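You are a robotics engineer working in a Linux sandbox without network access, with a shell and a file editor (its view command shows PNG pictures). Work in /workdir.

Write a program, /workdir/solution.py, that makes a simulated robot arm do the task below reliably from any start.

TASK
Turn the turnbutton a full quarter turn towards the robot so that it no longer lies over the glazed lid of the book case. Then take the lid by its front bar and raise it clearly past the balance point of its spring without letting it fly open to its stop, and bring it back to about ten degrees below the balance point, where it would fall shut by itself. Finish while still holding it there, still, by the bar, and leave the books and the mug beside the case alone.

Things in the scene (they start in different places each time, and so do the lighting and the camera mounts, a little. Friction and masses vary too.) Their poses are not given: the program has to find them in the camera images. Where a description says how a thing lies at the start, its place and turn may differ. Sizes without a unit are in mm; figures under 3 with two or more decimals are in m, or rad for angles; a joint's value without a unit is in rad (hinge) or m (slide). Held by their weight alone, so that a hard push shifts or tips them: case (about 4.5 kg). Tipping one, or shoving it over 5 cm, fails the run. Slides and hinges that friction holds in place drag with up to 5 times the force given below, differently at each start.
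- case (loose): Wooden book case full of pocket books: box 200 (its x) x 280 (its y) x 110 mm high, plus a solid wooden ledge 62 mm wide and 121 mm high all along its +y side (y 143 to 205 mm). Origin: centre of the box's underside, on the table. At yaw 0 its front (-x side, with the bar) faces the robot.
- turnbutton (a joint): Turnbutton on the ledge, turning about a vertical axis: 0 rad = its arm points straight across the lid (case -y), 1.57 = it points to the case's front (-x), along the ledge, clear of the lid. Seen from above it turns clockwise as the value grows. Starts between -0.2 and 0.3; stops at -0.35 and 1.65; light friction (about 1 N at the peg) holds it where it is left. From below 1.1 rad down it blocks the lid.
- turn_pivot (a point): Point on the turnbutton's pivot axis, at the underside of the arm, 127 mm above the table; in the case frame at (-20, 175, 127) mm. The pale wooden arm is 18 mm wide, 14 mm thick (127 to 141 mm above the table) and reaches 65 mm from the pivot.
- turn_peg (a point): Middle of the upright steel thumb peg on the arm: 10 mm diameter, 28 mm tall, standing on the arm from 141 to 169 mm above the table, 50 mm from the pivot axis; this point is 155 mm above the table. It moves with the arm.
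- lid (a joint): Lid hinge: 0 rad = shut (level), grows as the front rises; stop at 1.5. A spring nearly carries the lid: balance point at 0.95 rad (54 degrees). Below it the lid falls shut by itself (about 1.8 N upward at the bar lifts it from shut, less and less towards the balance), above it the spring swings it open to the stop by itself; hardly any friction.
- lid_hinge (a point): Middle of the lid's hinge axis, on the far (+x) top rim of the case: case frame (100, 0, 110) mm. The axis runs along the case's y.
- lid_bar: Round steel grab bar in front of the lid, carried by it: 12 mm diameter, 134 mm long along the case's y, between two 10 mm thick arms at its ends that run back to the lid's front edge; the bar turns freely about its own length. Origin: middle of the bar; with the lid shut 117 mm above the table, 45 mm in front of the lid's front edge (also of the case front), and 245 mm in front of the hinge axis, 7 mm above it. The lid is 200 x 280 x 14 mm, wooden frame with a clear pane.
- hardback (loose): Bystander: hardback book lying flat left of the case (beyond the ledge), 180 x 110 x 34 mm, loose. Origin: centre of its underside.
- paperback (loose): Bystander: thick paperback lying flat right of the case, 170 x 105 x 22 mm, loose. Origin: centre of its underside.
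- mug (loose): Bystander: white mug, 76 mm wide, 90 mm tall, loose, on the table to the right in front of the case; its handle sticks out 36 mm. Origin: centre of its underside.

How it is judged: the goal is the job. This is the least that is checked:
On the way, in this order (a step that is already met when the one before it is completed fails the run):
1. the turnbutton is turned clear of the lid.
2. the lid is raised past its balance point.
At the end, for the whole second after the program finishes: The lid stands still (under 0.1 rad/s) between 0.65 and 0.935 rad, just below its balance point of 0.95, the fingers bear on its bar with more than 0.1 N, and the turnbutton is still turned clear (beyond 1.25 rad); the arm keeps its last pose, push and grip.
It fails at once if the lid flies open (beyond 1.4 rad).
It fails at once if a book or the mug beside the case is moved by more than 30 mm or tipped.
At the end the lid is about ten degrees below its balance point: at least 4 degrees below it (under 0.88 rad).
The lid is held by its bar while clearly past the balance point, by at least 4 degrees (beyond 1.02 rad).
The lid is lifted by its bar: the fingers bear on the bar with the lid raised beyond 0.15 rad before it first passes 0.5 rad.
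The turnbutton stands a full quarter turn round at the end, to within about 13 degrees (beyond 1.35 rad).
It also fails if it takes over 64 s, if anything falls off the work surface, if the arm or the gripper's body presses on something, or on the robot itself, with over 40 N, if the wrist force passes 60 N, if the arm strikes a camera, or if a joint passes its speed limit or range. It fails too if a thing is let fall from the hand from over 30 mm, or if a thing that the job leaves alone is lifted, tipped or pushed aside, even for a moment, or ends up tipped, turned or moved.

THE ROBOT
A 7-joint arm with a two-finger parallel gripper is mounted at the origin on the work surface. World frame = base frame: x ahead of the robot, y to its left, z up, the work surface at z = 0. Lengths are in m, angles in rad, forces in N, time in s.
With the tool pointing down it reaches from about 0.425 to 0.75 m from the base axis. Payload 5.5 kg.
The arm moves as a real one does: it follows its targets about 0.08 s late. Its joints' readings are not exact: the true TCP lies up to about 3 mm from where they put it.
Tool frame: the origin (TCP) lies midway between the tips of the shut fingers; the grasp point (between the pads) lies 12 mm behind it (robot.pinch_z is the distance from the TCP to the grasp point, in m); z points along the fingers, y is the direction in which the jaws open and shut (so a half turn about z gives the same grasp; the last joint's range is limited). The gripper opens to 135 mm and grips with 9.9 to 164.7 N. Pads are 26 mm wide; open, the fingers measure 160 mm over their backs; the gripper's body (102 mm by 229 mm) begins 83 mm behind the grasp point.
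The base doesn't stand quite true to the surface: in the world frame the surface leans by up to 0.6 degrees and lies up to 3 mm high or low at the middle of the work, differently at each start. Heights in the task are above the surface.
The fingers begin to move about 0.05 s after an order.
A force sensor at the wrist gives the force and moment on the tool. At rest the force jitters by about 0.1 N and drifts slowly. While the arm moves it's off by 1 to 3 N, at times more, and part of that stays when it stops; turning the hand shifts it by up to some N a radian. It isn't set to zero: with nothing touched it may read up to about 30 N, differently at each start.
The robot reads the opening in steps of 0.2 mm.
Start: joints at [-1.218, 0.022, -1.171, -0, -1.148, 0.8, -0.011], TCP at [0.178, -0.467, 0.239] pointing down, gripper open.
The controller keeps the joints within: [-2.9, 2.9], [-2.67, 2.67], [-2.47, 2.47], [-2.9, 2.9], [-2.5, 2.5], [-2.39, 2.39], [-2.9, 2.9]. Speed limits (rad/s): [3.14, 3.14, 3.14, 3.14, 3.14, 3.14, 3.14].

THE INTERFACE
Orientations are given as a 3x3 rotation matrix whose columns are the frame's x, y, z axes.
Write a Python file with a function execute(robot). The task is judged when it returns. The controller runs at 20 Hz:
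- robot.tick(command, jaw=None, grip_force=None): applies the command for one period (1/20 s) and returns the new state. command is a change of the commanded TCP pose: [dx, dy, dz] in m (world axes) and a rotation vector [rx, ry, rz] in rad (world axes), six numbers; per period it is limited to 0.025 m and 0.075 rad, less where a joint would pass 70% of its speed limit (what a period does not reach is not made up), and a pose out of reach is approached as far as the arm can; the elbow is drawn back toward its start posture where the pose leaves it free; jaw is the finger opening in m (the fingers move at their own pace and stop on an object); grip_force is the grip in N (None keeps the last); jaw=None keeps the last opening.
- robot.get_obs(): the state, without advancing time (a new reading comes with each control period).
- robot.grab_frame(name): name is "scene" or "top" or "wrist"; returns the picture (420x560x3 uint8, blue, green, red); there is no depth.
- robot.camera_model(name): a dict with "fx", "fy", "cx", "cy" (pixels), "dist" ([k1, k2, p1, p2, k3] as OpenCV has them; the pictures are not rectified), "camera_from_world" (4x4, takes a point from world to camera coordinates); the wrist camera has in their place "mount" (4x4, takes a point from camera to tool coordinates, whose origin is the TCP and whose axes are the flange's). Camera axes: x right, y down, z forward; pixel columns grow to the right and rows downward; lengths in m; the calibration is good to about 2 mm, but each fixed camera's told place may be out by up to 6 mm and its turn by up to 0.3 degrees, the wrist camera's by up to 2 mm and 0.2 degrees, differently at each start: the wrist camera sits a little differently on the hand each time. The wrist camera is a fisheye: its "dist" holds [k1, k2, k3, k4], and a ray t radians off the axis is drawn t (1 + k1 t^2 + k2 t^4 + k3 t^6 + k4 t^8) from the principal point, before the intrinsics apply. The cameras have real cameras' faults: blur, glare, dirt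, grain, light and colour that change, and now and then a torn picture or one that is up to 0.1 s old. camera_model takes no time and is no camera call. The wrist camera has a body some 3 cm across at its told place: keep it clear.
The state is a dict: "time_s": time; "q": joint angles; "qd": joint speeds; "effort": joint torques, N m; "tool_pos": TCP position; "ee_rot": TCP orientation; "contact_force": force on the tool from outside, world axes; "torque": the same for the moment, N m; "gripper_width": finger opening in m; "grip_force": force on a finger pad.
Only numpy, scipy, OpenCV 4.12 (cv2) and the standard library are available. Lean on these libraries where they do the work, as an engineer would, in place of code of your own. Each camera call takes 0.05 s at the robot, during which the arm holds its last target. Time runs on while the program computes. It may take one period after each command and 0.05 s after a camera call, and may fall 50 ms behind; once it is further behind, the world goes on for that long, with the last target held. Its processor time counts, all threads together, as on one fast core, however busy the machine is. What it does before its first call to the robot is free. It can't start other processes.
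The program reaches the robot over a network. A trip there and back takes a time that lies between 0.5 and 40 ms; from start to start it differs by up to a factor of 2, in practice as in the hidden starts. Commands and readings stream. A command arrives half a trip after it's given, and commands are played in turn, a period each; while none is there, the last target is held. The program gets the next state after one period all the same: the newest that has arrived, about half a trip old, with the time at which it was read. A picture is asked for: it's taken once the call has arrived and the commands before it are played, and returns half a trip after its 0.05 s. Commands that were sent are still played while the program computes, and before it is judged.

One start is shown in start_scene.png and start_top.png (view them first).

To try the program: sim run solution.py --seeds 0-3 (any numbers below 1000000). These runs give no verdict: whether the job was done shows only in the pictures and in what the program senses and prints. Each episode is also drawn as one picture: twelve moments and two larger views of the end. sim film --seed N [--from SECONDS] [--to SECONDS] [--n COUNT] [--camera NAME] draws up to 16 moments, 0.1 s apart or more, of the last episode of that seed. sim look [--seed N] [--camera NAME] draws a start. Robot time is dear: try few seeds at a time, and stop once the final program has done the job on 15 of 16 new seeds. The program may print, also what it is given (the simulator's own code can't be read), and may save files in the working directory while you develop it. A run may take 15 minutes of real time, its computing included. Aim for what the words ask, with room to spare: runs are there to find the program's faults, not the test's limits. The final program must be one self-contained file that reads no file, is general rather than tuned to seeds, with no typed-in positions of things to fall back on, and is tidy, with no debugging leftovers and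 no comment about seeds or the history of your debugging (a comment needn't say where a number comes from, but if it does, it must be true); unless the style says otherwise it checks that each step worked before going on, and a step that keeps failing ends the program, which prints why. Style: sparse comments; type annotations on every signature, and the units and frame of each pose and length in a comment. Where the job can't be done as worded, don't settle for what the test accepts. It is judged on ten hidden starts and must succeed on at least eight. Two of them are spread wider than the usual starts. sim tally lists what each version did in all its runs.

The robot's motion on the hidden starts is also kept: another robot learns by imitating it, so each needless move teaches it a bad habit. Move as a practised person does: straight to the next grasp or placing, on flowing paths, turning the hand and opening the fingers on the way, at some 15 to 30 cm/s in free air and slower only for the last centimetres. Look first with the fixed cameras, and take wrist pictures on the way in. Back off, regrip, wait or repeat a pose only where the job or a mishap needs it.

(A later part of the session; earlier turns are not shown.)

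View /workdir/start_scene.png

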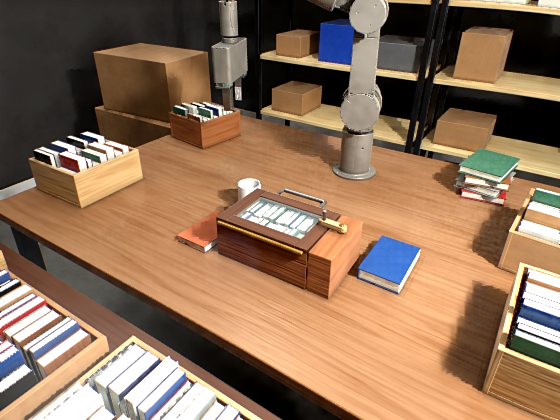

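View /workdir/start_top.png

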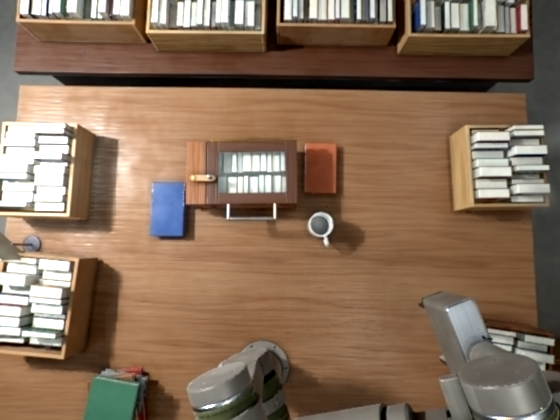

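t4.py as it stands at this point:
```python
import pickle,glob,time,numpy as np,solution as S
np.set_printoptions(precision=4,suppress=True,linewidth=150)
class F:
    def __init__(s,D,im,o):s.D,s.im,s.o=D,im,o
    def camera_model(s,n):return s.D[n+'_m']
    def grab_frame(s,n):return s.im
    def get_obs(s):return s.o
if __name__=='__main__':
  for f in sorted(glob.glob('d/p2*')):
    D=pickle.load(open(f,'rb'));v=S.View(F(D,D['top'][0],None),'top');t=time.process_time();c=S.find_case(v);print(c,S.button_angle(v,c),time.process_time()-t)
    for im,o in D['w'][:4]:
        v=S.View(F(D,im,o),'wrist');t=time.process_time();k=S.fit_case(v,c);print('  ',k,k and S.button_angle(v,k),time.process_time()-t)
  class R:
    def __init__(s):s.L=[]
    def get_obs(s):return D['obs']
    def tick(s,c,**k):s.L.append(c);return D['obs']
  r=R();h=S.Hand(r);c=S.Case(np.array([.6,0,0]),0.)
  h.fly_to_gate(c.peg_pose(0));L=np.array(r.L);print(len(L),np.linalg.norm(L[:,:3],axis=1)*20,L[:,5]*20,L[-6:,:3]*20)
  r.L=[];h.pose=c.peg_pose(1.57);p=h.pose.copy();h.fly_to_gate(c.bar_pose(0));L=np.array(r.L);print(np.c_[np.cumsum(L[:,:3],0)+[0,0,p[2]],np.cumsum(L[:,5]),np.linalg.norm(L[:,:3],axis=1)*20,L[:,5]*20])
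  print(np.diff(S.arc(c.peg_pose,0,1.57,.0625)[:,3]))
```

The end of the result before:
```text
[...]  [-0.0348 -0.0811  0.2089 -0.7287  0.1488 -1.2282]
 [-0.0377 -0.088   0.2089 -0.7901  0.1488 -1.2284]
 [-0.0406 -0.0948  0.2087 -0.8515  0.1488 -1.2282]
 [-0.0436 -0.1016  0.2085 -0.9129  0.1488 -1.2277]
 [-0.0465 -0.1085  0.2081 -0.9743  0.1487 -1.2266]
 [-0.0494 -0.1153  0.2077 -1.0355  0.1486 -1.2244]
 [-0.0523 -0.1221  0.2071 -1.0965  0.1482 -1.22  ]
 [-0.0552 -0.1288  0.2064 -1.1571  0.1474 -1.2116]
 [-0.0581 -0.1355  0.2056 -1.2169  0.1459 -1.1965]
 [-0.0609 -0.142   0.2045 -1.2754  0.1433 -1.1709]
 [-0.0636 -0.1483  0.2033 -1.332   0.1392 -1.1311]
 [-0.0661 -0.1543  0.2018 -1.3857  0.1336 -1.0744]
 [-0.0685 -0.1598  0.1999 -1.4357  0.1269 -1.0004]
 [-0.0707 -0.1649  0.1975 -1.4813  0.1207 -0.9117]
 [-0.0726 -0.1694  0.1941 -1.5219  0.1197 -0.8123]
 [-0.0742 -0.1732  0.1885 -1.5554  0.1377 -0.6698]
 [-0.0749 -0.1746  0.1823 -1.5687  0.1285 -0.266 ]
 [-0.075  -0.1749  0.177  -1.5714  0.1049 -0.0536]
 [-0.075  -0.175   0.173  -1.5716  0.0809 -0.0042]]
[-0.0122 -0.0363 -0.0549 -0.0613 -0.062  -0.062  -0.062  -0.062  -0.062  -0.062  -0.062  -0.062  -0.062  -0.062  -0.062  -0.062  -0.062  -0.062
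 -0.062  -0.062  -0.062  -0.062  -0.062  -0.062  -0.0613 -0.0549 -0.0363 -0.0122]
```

```bash
cd /workdir; cat > tail.py <<'E'


import pickle, time
_execute = execute
class Rec:
    def __init__(s, r): s.r=r; s.log=[]; s.frames=[]; s.marks=[]; s.pinch_z=r.pinch_z
    def tick(s,c,**k):
        o=s.r.tick(c,**k); s.log.append((np.array(c),k,o)); return o
    def get_obs(s): return s.r.get_obs()
    def camera_model(s,n): return s.r.camera_model(n)
    def grab_frame(s,n):
        a=s.r.get_obs(); im=s.r.grab_frame(n); s.frames.append((n,im,a,s.r.get_obs(),s.r.camera_model(n))); return im
def execute(robot):
    np.set_printoptions(precision=4,suppress=True,linewidth=150)
    r=Rec(robot); o0=robot.get_obs(); J=[]
    def wrap(cls,name):
        f=getattr(cls,name)
        def g(self,*a):
            i=len(r.log)
            try: return f(self,*a)
            finally:
                r.marks.append((name,i,len(r.log)))
                if cls is Job:
                    J[:]=[self]; print(name,'t=%.2f'%robot.get_obs()['time_s'],self.case.origin,'%.3f btn %.2f'%(self.case.yaw,self.button),'frames',len(r.frames))
                else:
                    F=np.array([l[2]['contact_force'] for l in r.log[i:]])-self.force_zero
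                    print('   ',name,len(F),'Fmax %.1f'%np.linalg.norm(F,axis=1).max(),'Fend',F[-1].round(1),'w %.4f'%self.state['gripper_width'],'err',(1000*(self.state['tool_pos']-self.pose[:3])).round(1))
        setattr(cls,name,g)
    for n in('survey','look_on_the_way_down'):wrap(Job,n)
    for n in('descend_to','pinch','guide'):wrap(Hand,n)
    _execute(r)
    j=J[0]; print('final offset mm',(1000*(j.hand.pose-j.case.bar_pose(LID_HOLD))[:3]).round(1))
    r.grab_frame('scene'); r.grab_frame('wrist')
    pickle.dump(dict(o0=o0,log=r.log,frames=r.frames,marks=r.marks,case=(j.case.origin,j.case.yaw)),open('d/r_%d.pkl'%time.time_ns(),'wb'))
E
cat solution.py tail.py > dev.py; sim run dev.py --seeds 0,9
```

```text
seed 0: ran (14.86 s, 0.2 s of it while the program computed)
  peaks (forces smoothed over 0.04 s; joint_speed as a share of its limit): {'wrist_N': 12.13, 'joint_speed': 0.42}
  printed:
    survey t=0.26 [ 0.61  -0.085  0.   ] 0.000 btn 0.23 frames 1
    look_on_the_way_down t=3.54 [ 0.6083 -0.0819 -0.0036] 0.004 btn 0.22 frames 3
        descend_to 21 Fmax 1.6 Fend [ 0.3 -0.2 -1.4] w 0.0439 err [ 0.1 -0.2  1.1]
        pinch 7 Fmax 2.4 Fend [-2.   0.   1.3] w 0.0097 err [ 0.1 -0.2  0.5]
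        guide 25 Fmax 9.5 Fend [ 2.6 -2.6 -1.6] w 0.0097 err [ 3.2 -2.5  1.1]
        guide 2 Fmax 5.4 Fend [ 4.  -2.6 -2.4] w 0.0097 err [ 3.1 -0.4  1.2]
    look_on_the_way_down t=8.72 [ 0.6089 -0.0884 -0.0034] 0.006 btn 1.63 frames 5
        descend_to 20 Fmax 1.3 Fend [-0.   0.6 -1. ] w 0.0361 err [ 0.1 -0.3  1.4]
        pinch 6 Fmax 9.6 Fend [-6.5 -2.3  2.1] w 0.0117 err [-0.  -0.2  0.2]
        guide 68 Fmax 12.7 Fend [ 6.2  4.  -7. ] w 0.0114 err [2.1 3.  0.1]
    final offset mm [-2.2  1.2  1.2]
seed 9: ran (15.73 s, 0.19 s of it while the program computed)
  peaks (forces smoothed over 0.04 s; joint_speed as a share of its limit): {'wrist_N': 13.54, 'joint_speed': 0.43}
  printed:
    survey t=0.25 [ 0.625 -0.005  0.   ] 0.681 btn -0.19 frames 1
    look_on_the_way_down t=4.08 [ 0.6213 -0.0054 -0.0082] 0.667 btn -0.07 frames 3
        descend_to 23 Fmax 1.5 Fend [-0.  -0.4 -0.9] w 0.0439 err [ 0.1 -0.2  1.2]
        pinch 7 Fmax 0.4 Fend [ 0.   0.3 -0.1] w 0.0097 err [ 0.1 -0.3  0.6]
        guide 29 Fmax 9.1 Fend [-1.3 -2.   2.1] w 0.0097 err [ 4.6 -4.6  1. ]
        guide 2 Fmax 3.0 Fend [-0.5 -2.3  1.8] w 0.0097 err [ 3.3 -3.2  1. ]
    look_on_the_way_down t=9.56 [ 0.625  -0.0077 -0.0101] 0.665 btn 1.63 frames 5
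        descend_to 21 Fmax 1.3 Fend [ 0.2  0.2 -0.9] w 0.0361 err [ 0.  -0.3  1.1]
        pinch 6 Fmax 8.1 Fend [-4.4 -3.1  1.6] w 0.0109 err [-0.1 -0.5  0.3]
        guide 68 Fmax 15.1 Fend [ 2.8 -2.5 -1. ] w 0.0107 err [2.  3.2 0.2]
    final offset mm [-1.8  0.4  1.6]
seed 0 drawn, picture: /workdir/pics/film_5_0.png
seed 9 drawn, picture: /workdir/pics/film_5_9.png
2 run
```

View /workdir/pics/film_5_0.png

```bash
cd /workdir; cat > t5.py <<'E'
import pickle,glob,sys,numpy as np,solution as S,cv2
from t4 import F
for f in sorted(glob.glob('d/r_*'))[-int(sys.argv[1]):]:
    D=pickle.load(open(f,'rb'));c=S.Case(*D['case']);L=D['log']
    cmd=np.cumsum([l[0][:3] for l in L],0)+D['o0']['tool_pos']
    Rz=c.direction(np.eye(3)).T
    for n,i,j in D['marks']:
        if n=='pinch':z=L[i+1][2]['contact_force']
        if n in('pinch','guide'):
            print(n)
            for k in range(i,j,1 if n=='pinch' else 2):
                o=L[k][2];print('  %.2f'%o['time_s'],((o['tool_pos']-c.origin)@Rz*1000).round(1),((o['tool_pos']-cmd[k])@Rz*1000).round(1),((o['contact_force']-z)@Rz).round(1),'%.1f %.1f'%(1000*o['gripper_width'],o['grip_force']))
    for n,im,a,b,m in D['frames'][1:-2]:
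        print(a['time_s'],b['time_s'],a['tool_pos'],b['tool_pos'],S.fit_case(S.View(F({'wrist_m':m},im,b),'wrist'),c))
E
python3 t5.py 2
```

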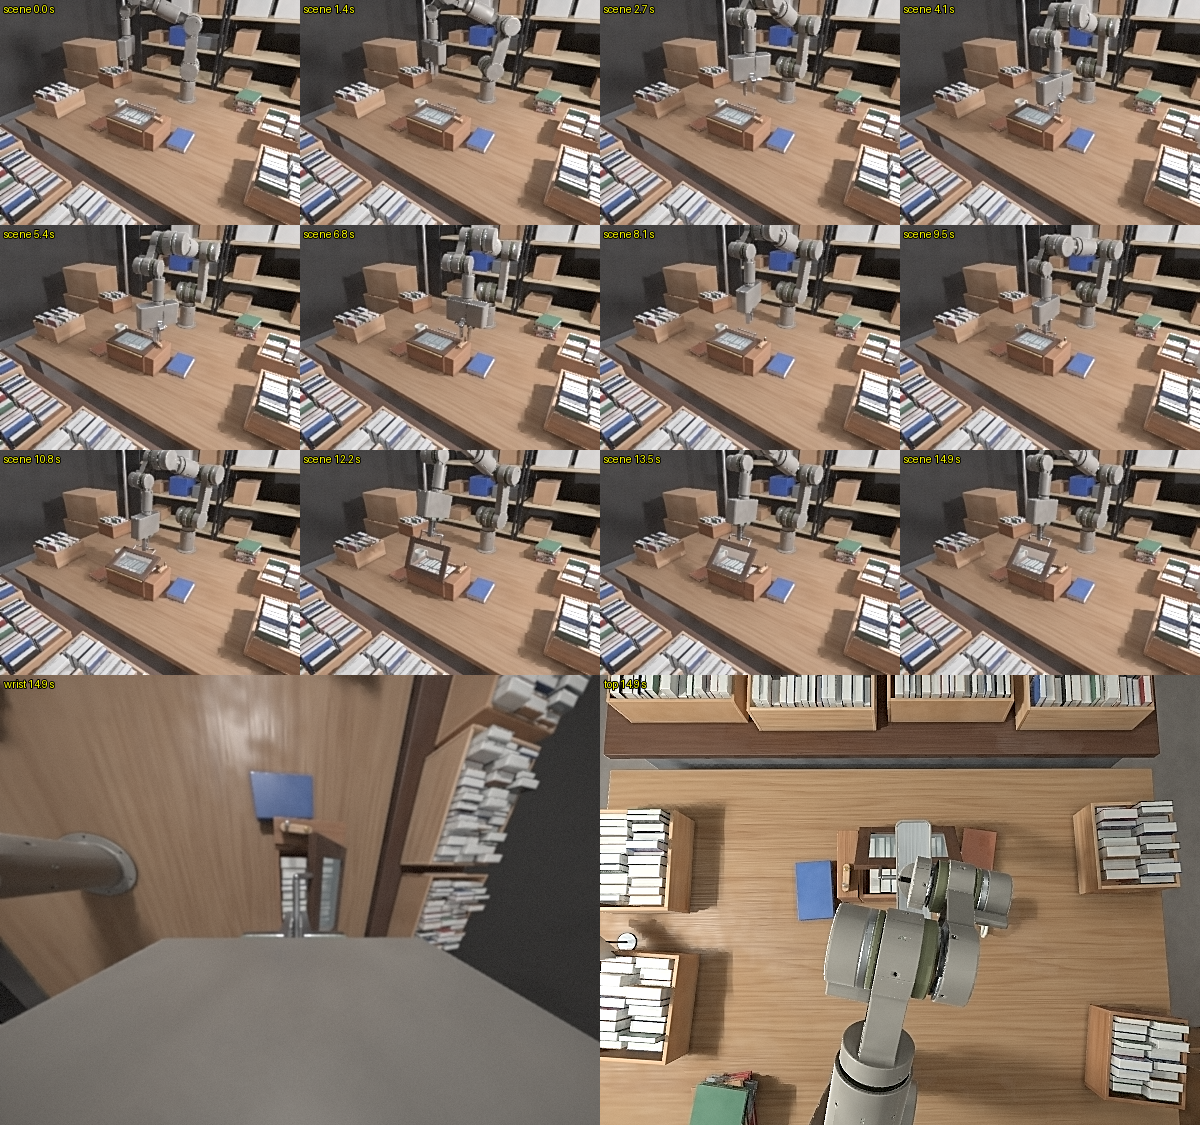

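```text
pinch
  4.64 [-31.2 132.6 149.5] [ 0.  -0.2  0.6] [ 0.2  0.  -0.2] 43.9 0.0
  4.69 [-31.2 132.6 149.3] [ 0.1 -0.2  0.4] [0. 0. 0.] 41.7 0.0
  4.74 [-31.2 132.6 149.4] [ 0.1 -0.2  0.5] [0.1 0.  0.1] 34.4 0.0
  4.79 [-31.2 132.6 149.4] [ 0.1 -0.2  0.5] [0. 0. 0.] 25.4 0.0
  4.84 [-31.2 132.6 149.4] [ 0.1 -0.2  0.5] [0.1 0.1 0.1] 15.5 0.0
  4.89 [-31.2 132.6 149.4] [ 0.  -0.2  0.5] [-1.8 -0.   1.5] 9.7 11.5
  4.94 [-31.2 132.6 149.4] [ 0.1 -0.2  0.5] [-2.   0.   1.3] 9.7 11.5
guide
  4.99 [-31.2 132.6 149.4] [ 0.6 -0.3  0.5] [-2.  -0.   1.3] 9.7 11.5
  5.09 [-31.3 132.7 149.5] [ 4.8 -1.4  0.7] [ 0.8 -3.3 -1. ] 9.7 10.5
  5.19 [-33.6 133.7 149.7] [ 8.1 -2.6  0.9] [-0.1 -9.2 -2.5] 9.7 10.0
  5.29 [-39.3 135.7 149.6] [ 7.9 -3.3  0.9] [ 0.4 -6.7 -2. ] 9.7 10.0
  5.39 [-44.7 138.5 149.6] [ 7.5 -3.9  1. ] [-0.7 -5.4 -2. ] 9.7 10.1
  5.49 [-49.7 141.9 149.6] [ 7.1 -4.4  1. ] [-0.9 -6.4 -0.5] 9.7 10.1
  5.59 [-54.2 146.  149.6] [ 6.6 -4.9  1. ] [-1.4 -5.1 -0.3] 9.7 10.1
  5.69 [-58.1 150.7 149.6] [ 6.  -5.2  1. ] [-0.3 -5.2  0.2] 9.7 10.1
  5.79 [-61.5 155.8 149.7] [ 5.4 -5.5  1.1] [-0.4 -5.7 -0.2] 9.7 10.2
  5.89 [-64.1 161.3 149.6] [ 4.8 -5.8  1. ] [-0.8 -5.2 -0. ] 9.7 10.3
  5.99 [-66.1 167.2 149.6] [ 4.1 -5.8  1. ] [ 0.3 -3.3 -0.4] 9.7 10.3
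  6.09 [-67.2 173.2 149.7] [ 3.6 -5.4  1.1] [ 0.1 -2.7 -1. ] 9.7 10.3
  6.19 [-67.7 178.4 149.7] [ 3.2 -2.5  1.1] [ 2.6 -2.6 -1.6] 9.7 10.3
guide
  6.24 [-67.6 179.9 149.7] [ 3.2 -1.   1.1] [ 3.6 -2.1 -2.4] 9.7 10.3
pinch
  9.78 [-144.9   -0.3  103.8] [ 0.1 -0.3  0.8] [-0.1  0.1 -0.1] 36.1 0.0
  9.82 [-144.9   -0.3  103.6] [ 0.1 -0.3  0.6] [0. 0. 0.] 33.7 0.0
  9.88 [-144.8   -0.3  103.6] [ 0.2 -0.3  0.6] [-0.1  0.1  0.2] 26.4 0.0
  9.93 [-144.8   -0.4  103.6] [ 0.2 -0.4  0.6] [0.  0.  0.2] 17.4 0.0
  9.97 [-145.2   -0.3  103.3] [-0.2 -0.3  0.3] [-8.9 -2.8  2.5] 11.7 10.0
  10.03 [-145.2   -0.3  103.2] [-0.  -0.2  0.2] [-6.5 -2.2  2.1] 11.7 10.0
guide
  10.07 [-145.2   -0.3  103.2] [ 0.  -0.2 -0.5] [-5.5 -2.5  2.6] 11.4 20.0
  10.18 [-145.3   -0.4  103.2] [-0.1 -0.2 -5.4] [-4.   2.7  2.6] 11.4 20.0
  10.28 [-144.9   -0.9  104.8] [ -0.4  -0.9 -13.5] [-5.4  3.6 -2.3] 11.4 20.0
  10.38 [-144.1   -1.8  111.9] [ -1.3  -2.  -19.9] [-2.1  6.2 -3.5] 11.4 20.0
  10.47 [-142.5   -2.4  125.2] [ -2.6  -2.8 -21.7] [-3.2  4.2 -1.6] 11.4 20.0
  10.57 [-140.    -2.4  140.3] [ -3.9  -2.9 -21.9] [-6.   2.9 -0.3] 11.4 20.0
  10.68 [-136.5   -2.5  155.6] [ -5.2  -3.1 -21.8] [-7.6  2.3  1.1] 11.4 20.0
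  10.78 [-132.    -2.5  170.6] [ -6.3  -3.2 -21.6] [-10.7   1.6   1.7] 11.4 20.0
  10.88 [-126.6   -2.5  185.4] [ -7.3  -3.3 -21.4] [-10.6   1.4   2.1] 11.4 20.0
  10.97 [-120.1   -2.5  200.1] [ -8.2  -3.3 -20.7] [-5.2  0.4  0.5] 11.4 20.0
  11.07 [-111.5   -2.5  216.5] [ -8.2  -3.3 -17.7] [ 0.4 -0.8 -3.1] 11.4 20.0
  11.18 [-101.4   -2.5  232.7] [ -7.4  -3.3 -14.2] [ 0.6  0.9 -2.4] 11.4 20.0
  11.28 [-91.9  -2.5 245.7] [ -8.2  -3.4 -13.3] [ 1.1  2.3 -2.1] 11.4 20.0
  11.38 [-81.9  -2.5 257.7] [ -9.2  -3.4 -12.8] [ 1.   4.8 -2.2] 11.4 20.0
  11.47 [-71.4  -2.6 268.9] [-10.4  -3.7 -12.2] [ 0.3  9.6 -2.8] 11.4 20.0
  11.57 [-60.   -3.1 279.5] [-11.4  -4.5 -11.6] [-1.5  9.3  0.9] 11.4 20.0
  11.68 [-47.9  -3.1 289.6] [-12.1  -4.9 -10.8] [-3.1  8.3  3.5] 11.4 20.0
  11.78 [-34.9  -2.9 299.1] [-12.3  -5.2  -9.8] [-3.4  8.   4.7] 11.4 20.0
  11.88 [-21.4  -2.8 307.8] [-11.7  -5.4  -8.4] [-3.3  7.3  4.4] 11.4 20.0
  11.97 [ -8.4  -2.7 315. ] [-9.3 -5.6 -6.4] [-1.3  7.   4.5] 11.4 20.0
  12.07 [  2.1  -2.6 320.2] [-5.5 -5.8 -4.3] [-0.4  7.1  4.2] 11.4 20.0
  12.18 [  8.5  -2.5 323.1] [-1.3 -6.  -2.5] [0.  5.9 3.5] 11.4 20.0
  12.28 [ 10.5  -2.5 324. ] [ 1.3 -6.2 -1.5] [-0.1  4.2  2.6] 11.4 20.0
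  12.38 [ 10.   -2.3 323.9] [ 5.3 -6.   0.2] [ 1.5 -4.7 -2.7] 11.4 20.0
  12.47 [  8.7  -2.2 323.3] [12.7 -5.7  3.7] [  3.6 -12.2  -1.2] 11.4 20.0
  12.57 [ -1.1  -0.1 319. ] [14.9 -3.1  5.5] [  1.5 -11.5   0.8] 11.4 20.0
  12.68 [-15.    2.6 312.2] [14.2  0.   6.3] [-0.3 -8.7  0.3] 11.4 20.0
  12.78 [-27.7   3.8 304.7] [14.5  1.6  7.4] [ -0.4 -10.1   1. ] 11.4 20.0
  12.88 [-40.5   4.3 296.1] [13.4  2.5  7.6] [-0.4 -7.5 -0. ] 11.4 20.0
  12.97 [-52.1   4.3 287.3] [10.8  2.9  6.3] [ 0.7 -6.8 -0.7] 11.4 20.0
  13.07 [-60.7   4.4 280. ] [7.5 3.2 3.9] [ 0.7 -4.9 -1.6] 11.4 20.0
  13.18 [-65.8   4.3 275.4] [4.2 3.3 1. ] [ 0.1 -4.  -1.4] 11.4 20.0
  13.28 [-67.5   4.2 273.9] [ 2.5  3.2 -0.4] [ 3.8  1.2 -5.6] 11.4 20.0
  13.38 [-67.4   4.2 274. ] [ 2.3  3.1 -0.1] [ 6.7  4.  -7.6] 11.4 20.0
3.3083 3.375 [0.5778 0.0409 0.2193] [0.5782 0.041  0.2138] Case(origin=array([ 0.6084, -0.0819, -0.0041]), yaw=np.float64(0.003709738799624189))
3.475 3.5417 [0.5783 0.041  0.2092] [0.5785 0.041  0.2047] Case(origin=array([ 0.6082, -0.082 , -0.0037]), yaw=np.float64(0.0045889607854983595))
8.4917 8.5583 [ 0.4611 -0.0807  0.1667] [ 0.4618 -0.0812  0.1619] Case(origin=array([ 0.6091, -0.0885, -0.004 ]), yaw=np.float64(0.004051067650025606))
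8.6583 8.725 [ 0.4624 -0.0818  0.1584] [ 0.4628 -0.0822  0.1546] Case(origin=array([ 0.6088, -0.0884, -0.0037]), yaw=np.float64(0.007631573916633356))
pinch
  5.28 [-18.3 129.  151.7] [-0.1 -0.2  0.8] [ 0.   0.  -0.2] 43.9 0.0
  5.33 [-18.3 128.9 151.5] [-0.2 -0.3  0.6] [0. 0. 0.] 40.7 0.0
  5.38 [-18.3 128.9 151.6] [-0.1 -0.3  0.7] [-0.  -0.   0.1] 33.1 0.0
  5.43 [-18.3 128.9 151.5] [-0.1 -0.3  0.6] [ 0.   0.  -0.1] 23.7 0.0
  5.48 [-18.2 128.8 151.6] [-0.1 -0.4  0.7] [0. 0. 0.] 13.9 0.0
  5.53 [-18.2 128.8 151.6] [-0.1 -0.4  0.7] [ 0.3  0.3 -0. ] 9.7 10.0
  5.58 [-18.2 128.9 151.5] [-0.1 -0.3  0.6] [ 0.2  0.3 -0.1] 9.7 10.0
guide
  5.63 [-18.2 128.8 151.6] [ 0.5 -0.3  0.7] [ 0.2  0.3 -0. ] 9.7 10.0
  5.73 [-19.1 128.7 151.4] [ 4.3 -0.4  0.5] [1.2 3.7 1.4] 9.7 10.0
  5.83 [-22.8 128.6 151.3] [ 6.6 -1.3  0.4] [1.3 7.9 0.4] 9.7 10.0
  5.93 [-28.4 129.3 151.5] [ 7.1 -2.2  0.6] [1.5 5.6 0.5] 9.7 10.0
  6.03 [-34.1 130.7 151.6] [ 7.2 -3.1  0.6] [ 2.5  2.9 -0.4] 9.7 10.0
  6.13 [-39.8 132.7 151.6] [ 7.1 -3.9  0.7] [ 1.8  1.9 -0.8] 9.7 10.0
  6.23 [-45.2 135.5 151.7] [ 6.8 -4.6  0.8] [1.3 1.3 0.3] 9.7 10.0
  6.33 [-50.2 138.7 151.7] [ 6.4 -5.5  0.8] [ 6.   6.4 -2.3] 9.7 10.0
  6.43 [-54.9 141.5 151.7] [ 5.6 -7.6  0.9] [ 5.6  4.  -1.6] 9.7 10.0
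  6.53 [-58.9 145.6 151.7] [ 4.9 -8.8  1. ] [ 6.5  4.2 -1.3] 9.7 10.0
  6.63 [-62.6 150.7 151.8] [ 4.  -9.3  1. ] [2.4 1.3 0.5] 9.7 10.0
  6.73 [-65.6 156.4 151.8] [ 3.1 -9.5  1.1] [-0.4 -1.   1.8] 9.7 10.0
  6.83 [-68.  162.3 151.8] [ 2.2 -9.7  1.1] [-1.1 -1.3  2.6] 9.7 10.0
  6.93 [-69.5 168.4 151.8] [ 1.3 -9.4  1.1] [-2.1 -1.8  3.6] 9.7 10.0
  7.03 [-70.1 173.7 151.8] [ 0.8 -6.5  1. ] [-2.3 -0.8  2.1] 9.7 10.0
guide
  7.08 [-70.2 175.1 151.9] [ 0.7 -5.1  1. ] [-2.  -1.2  1.5] 9.7 10.0
pinch
  10.66 [-145.2   -0.3  103.6] [-0.2 -0.3  0.6] [ 0.  -0.1 -0.4] 36.1 0.0
  10.71 [-145.2   -0.3  103.5] [-0.2 -0.3  0.5] [0. 0. 0.] 32.7 0.0
  10.76 [-145.2   -0.3  103.5] [-0.2 -0.3  0.5] [ 0.  -0.1  0.2] 25.1 0.0
  10.81 [-145.1   -0.3  103.5] [-0.1 -0.3  0.5] [0.1 0.1 0.1] 15.7 0.0
  10.86 [-145.5   -0.3  103.4] [-0.5 -0.3  0.4] [-7.9 -0.7  1.2] 10.9 10.0
  10.91 [-145.5   -0.3  103.3] [-0.3 -0.3  0.3] [-5.4  0.2  1.6] 10.9 10.0
guide
  10.96 [-145.5   -0.3  103.3] [-0.3 -0.3 -0.3] [-3.4  1.1  1.6] 10.7 20.0
  11.06 [-145.7   -0.5  103.3] [-0.7 -0.5 -5.2] [5.3 8.1 1.3] 10.7 20.0
  11.16 [-145.8   -0.8  103.9] [ -1.9  -1.1 -14.3] [ 4.   8.  -3.8] 10.7 20.0
  11.26 [-145.1   -1.   111.6] [ -3.2  -1.7 -20.1] [ 1.7  5.2 -3.4] 10.7 20.0
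  11.36 [-143.5   -1.   125.2] [ -4.6  -1.8 -21.6] [-2.   4.8 -2.4] 10.7 20.0
  11.46 [-140.8   -0.9  140.3] [ -5.8  -1.9 -21.8] [-3.3  4.8 -0.8] 10.7 20.0
  11.56 [-137.1   -0.9  155.6] [ -6.9  -2.1 -21.7] [-6.   5.3 -0.8] 10.7 20.0
  11.66 [-132.4   -0.8  170.6] [ -7.9  -2.2 -21.4] [-8.7  5.9 -0.6] 10.7 20.0
  11.76 [-126.7   -0.8  185.3] [ -8.7  -2.4 -21.2] [-8.2  6.   0.9] 10.7 20.0
  11.86 [-120.    -0.8  200. ] [ -9.4  -2.7 -20.6] [-8.4  5.7  2.5] 10.7 20.0
  11.96 [-111.8   -0.7  215.3] [ -9.6  -2.9 -18.7] [-1.6  2.   0.3] 10.7 20.0
  12.06 [-101.1   -0.7  232.2] [ -8.5  -2.8 -14.5] [10.1  1.6 -7.7] 10.7 20.0
  12.16 [-91.   -0.7 246.2] [ -9.1  -3.  -12.2] [ 9.6  4.4 -9.4] 10.7 20.0
  12.26 [-81.9  -0.9 257.6] [-11.4  -3.4 -11.9] [ 6.8  4.  -8.1] 10.7 20.0
  12.36 [-71.4  -0.8 268.5] [-12.7  -3.4 -11.4] [ 3.8  5.4 -4.3] 10.7 20.0
  12.46 [-60.   -0.7 279. ] [-13.8  -3.6 -10.8] [ 1.   6.3 -1.7] 10.7 20.0
  12.56 [-47.8  -0.5 288.8] [-14.5  -3.7 -10.1] [-0.6  6.1  0.3] 10.7 20.0
  12.66 [-34.9  -0.5 298.1] [-15.   -3.8  -9.2] [-1.4  6.4  2. ] 10.7 20.0
  12.76 [-21.5  -0.3 306.5] [-14.5  -3.9  -7.9] [-2.4  6.   3. ] 10.7 20.0
  12.86 [ -8.7  -0.2 313.5] [-12.3  -4.1  -6.1] [-1.6  6.8  5.3] 10.7 20.0
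  12.96 [  1.5  -0.1 318.6] [-8.8 -4.3 -4.2] [-0.7  6.4  4.8] 10.7 20.0
  13.06 [  7.6  -0.  321.3] [-4.9 -4.5 -2.6] [0.2 5.6 3.6] 10.7 20.0
  13.16 [  9.4  -0.1 322. ] [-2.6 -4.6 -1.7] [0.  4.4 2.1] 10.7 20.0
  13.26 [  9.4   0.  322. ] [ 1.9 -4.6  0.1] [0.3 0.4 0.6] 10.7 20.0
  13.36 [  9.    0.2 321.9] [10.3 -4.4  3.9] [ -0.8 -10.    4.8] 10.7 20.0
  13.46 [  1.7   2.3 318.7] [15.1 -1.9  6.6] [  0.4 -12.7   3.4] 10.7 20.0
  13.56 [-11.3   3.1 312.2] [15.4 -0.4  7.6] [-2.2 -9.4  6.2] 10.7 20.0
  13.66 [-24.8   3.  304.6] [15.1 -0.1  8.4] [-3.4 -9.2  6. ] 10.7 20.0
  13.76 [-37.9   2.9 296. ] [13.8  0.2  8.3] [-3.7 -7.8  5.7] 10.7 20.0
  13.86 [-49.6   2.8 287.4] [11.3  0.5  7. ] [-4.3 -7.   4.7] 10.7 20.0
  13.96 [-58.3   2.8 280.3] [8.2 0.7 4.6] [-4.1 -6.4  3.2] 10.7 20.0
  14.06 [-63.3   2.7 276. ] [5.1 0.9 1.8] [-3.6 -5.5  2.4] 10.7 20.0
  14.16 [-64.6   2.7 274.8] [3.8 1.1 0.5] [-2.6 -4.8  2. ] 10.7 20.0
  14.26 [-64.8   2.7 274.7] [3.8 1.2 0.3] [ 0.  -4.5 -0.5] 10.7 20.0
3.85 3.9167 [0.537  0.0852 0.2183] [0.5371 0.0853 0.213 ] Case(origin=array([ 0.6212, -0.0055, -0.0088]), yaw=np.float64(0.6677178381051387))
4.0167 4.0833 [0.5373 0.0855 0.2088] [0.5374 0.0856 0.2044] Case(origin=array([ 0.6213, -0.0054, -0.0081]), yaw=np.float64(0.6666434271965904))
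9.3333 9.3917 [ 0.5071 -0.0933  0.1645] [ 0.5071 -0.0938  0.1595] Case(origin=array([ 0.6249, -0.0078, -0.0111]), yaw=np.float64(0.665910612102845))
9.4917 9.5583 [ 0.5072 -0.0945  0.1546] [ 0.5073 -0.0948  0.1503] Case(origin=array([ 0.6251, -0.0076, -0.0102]), yaw=np.float64(0.666445652974837))
```

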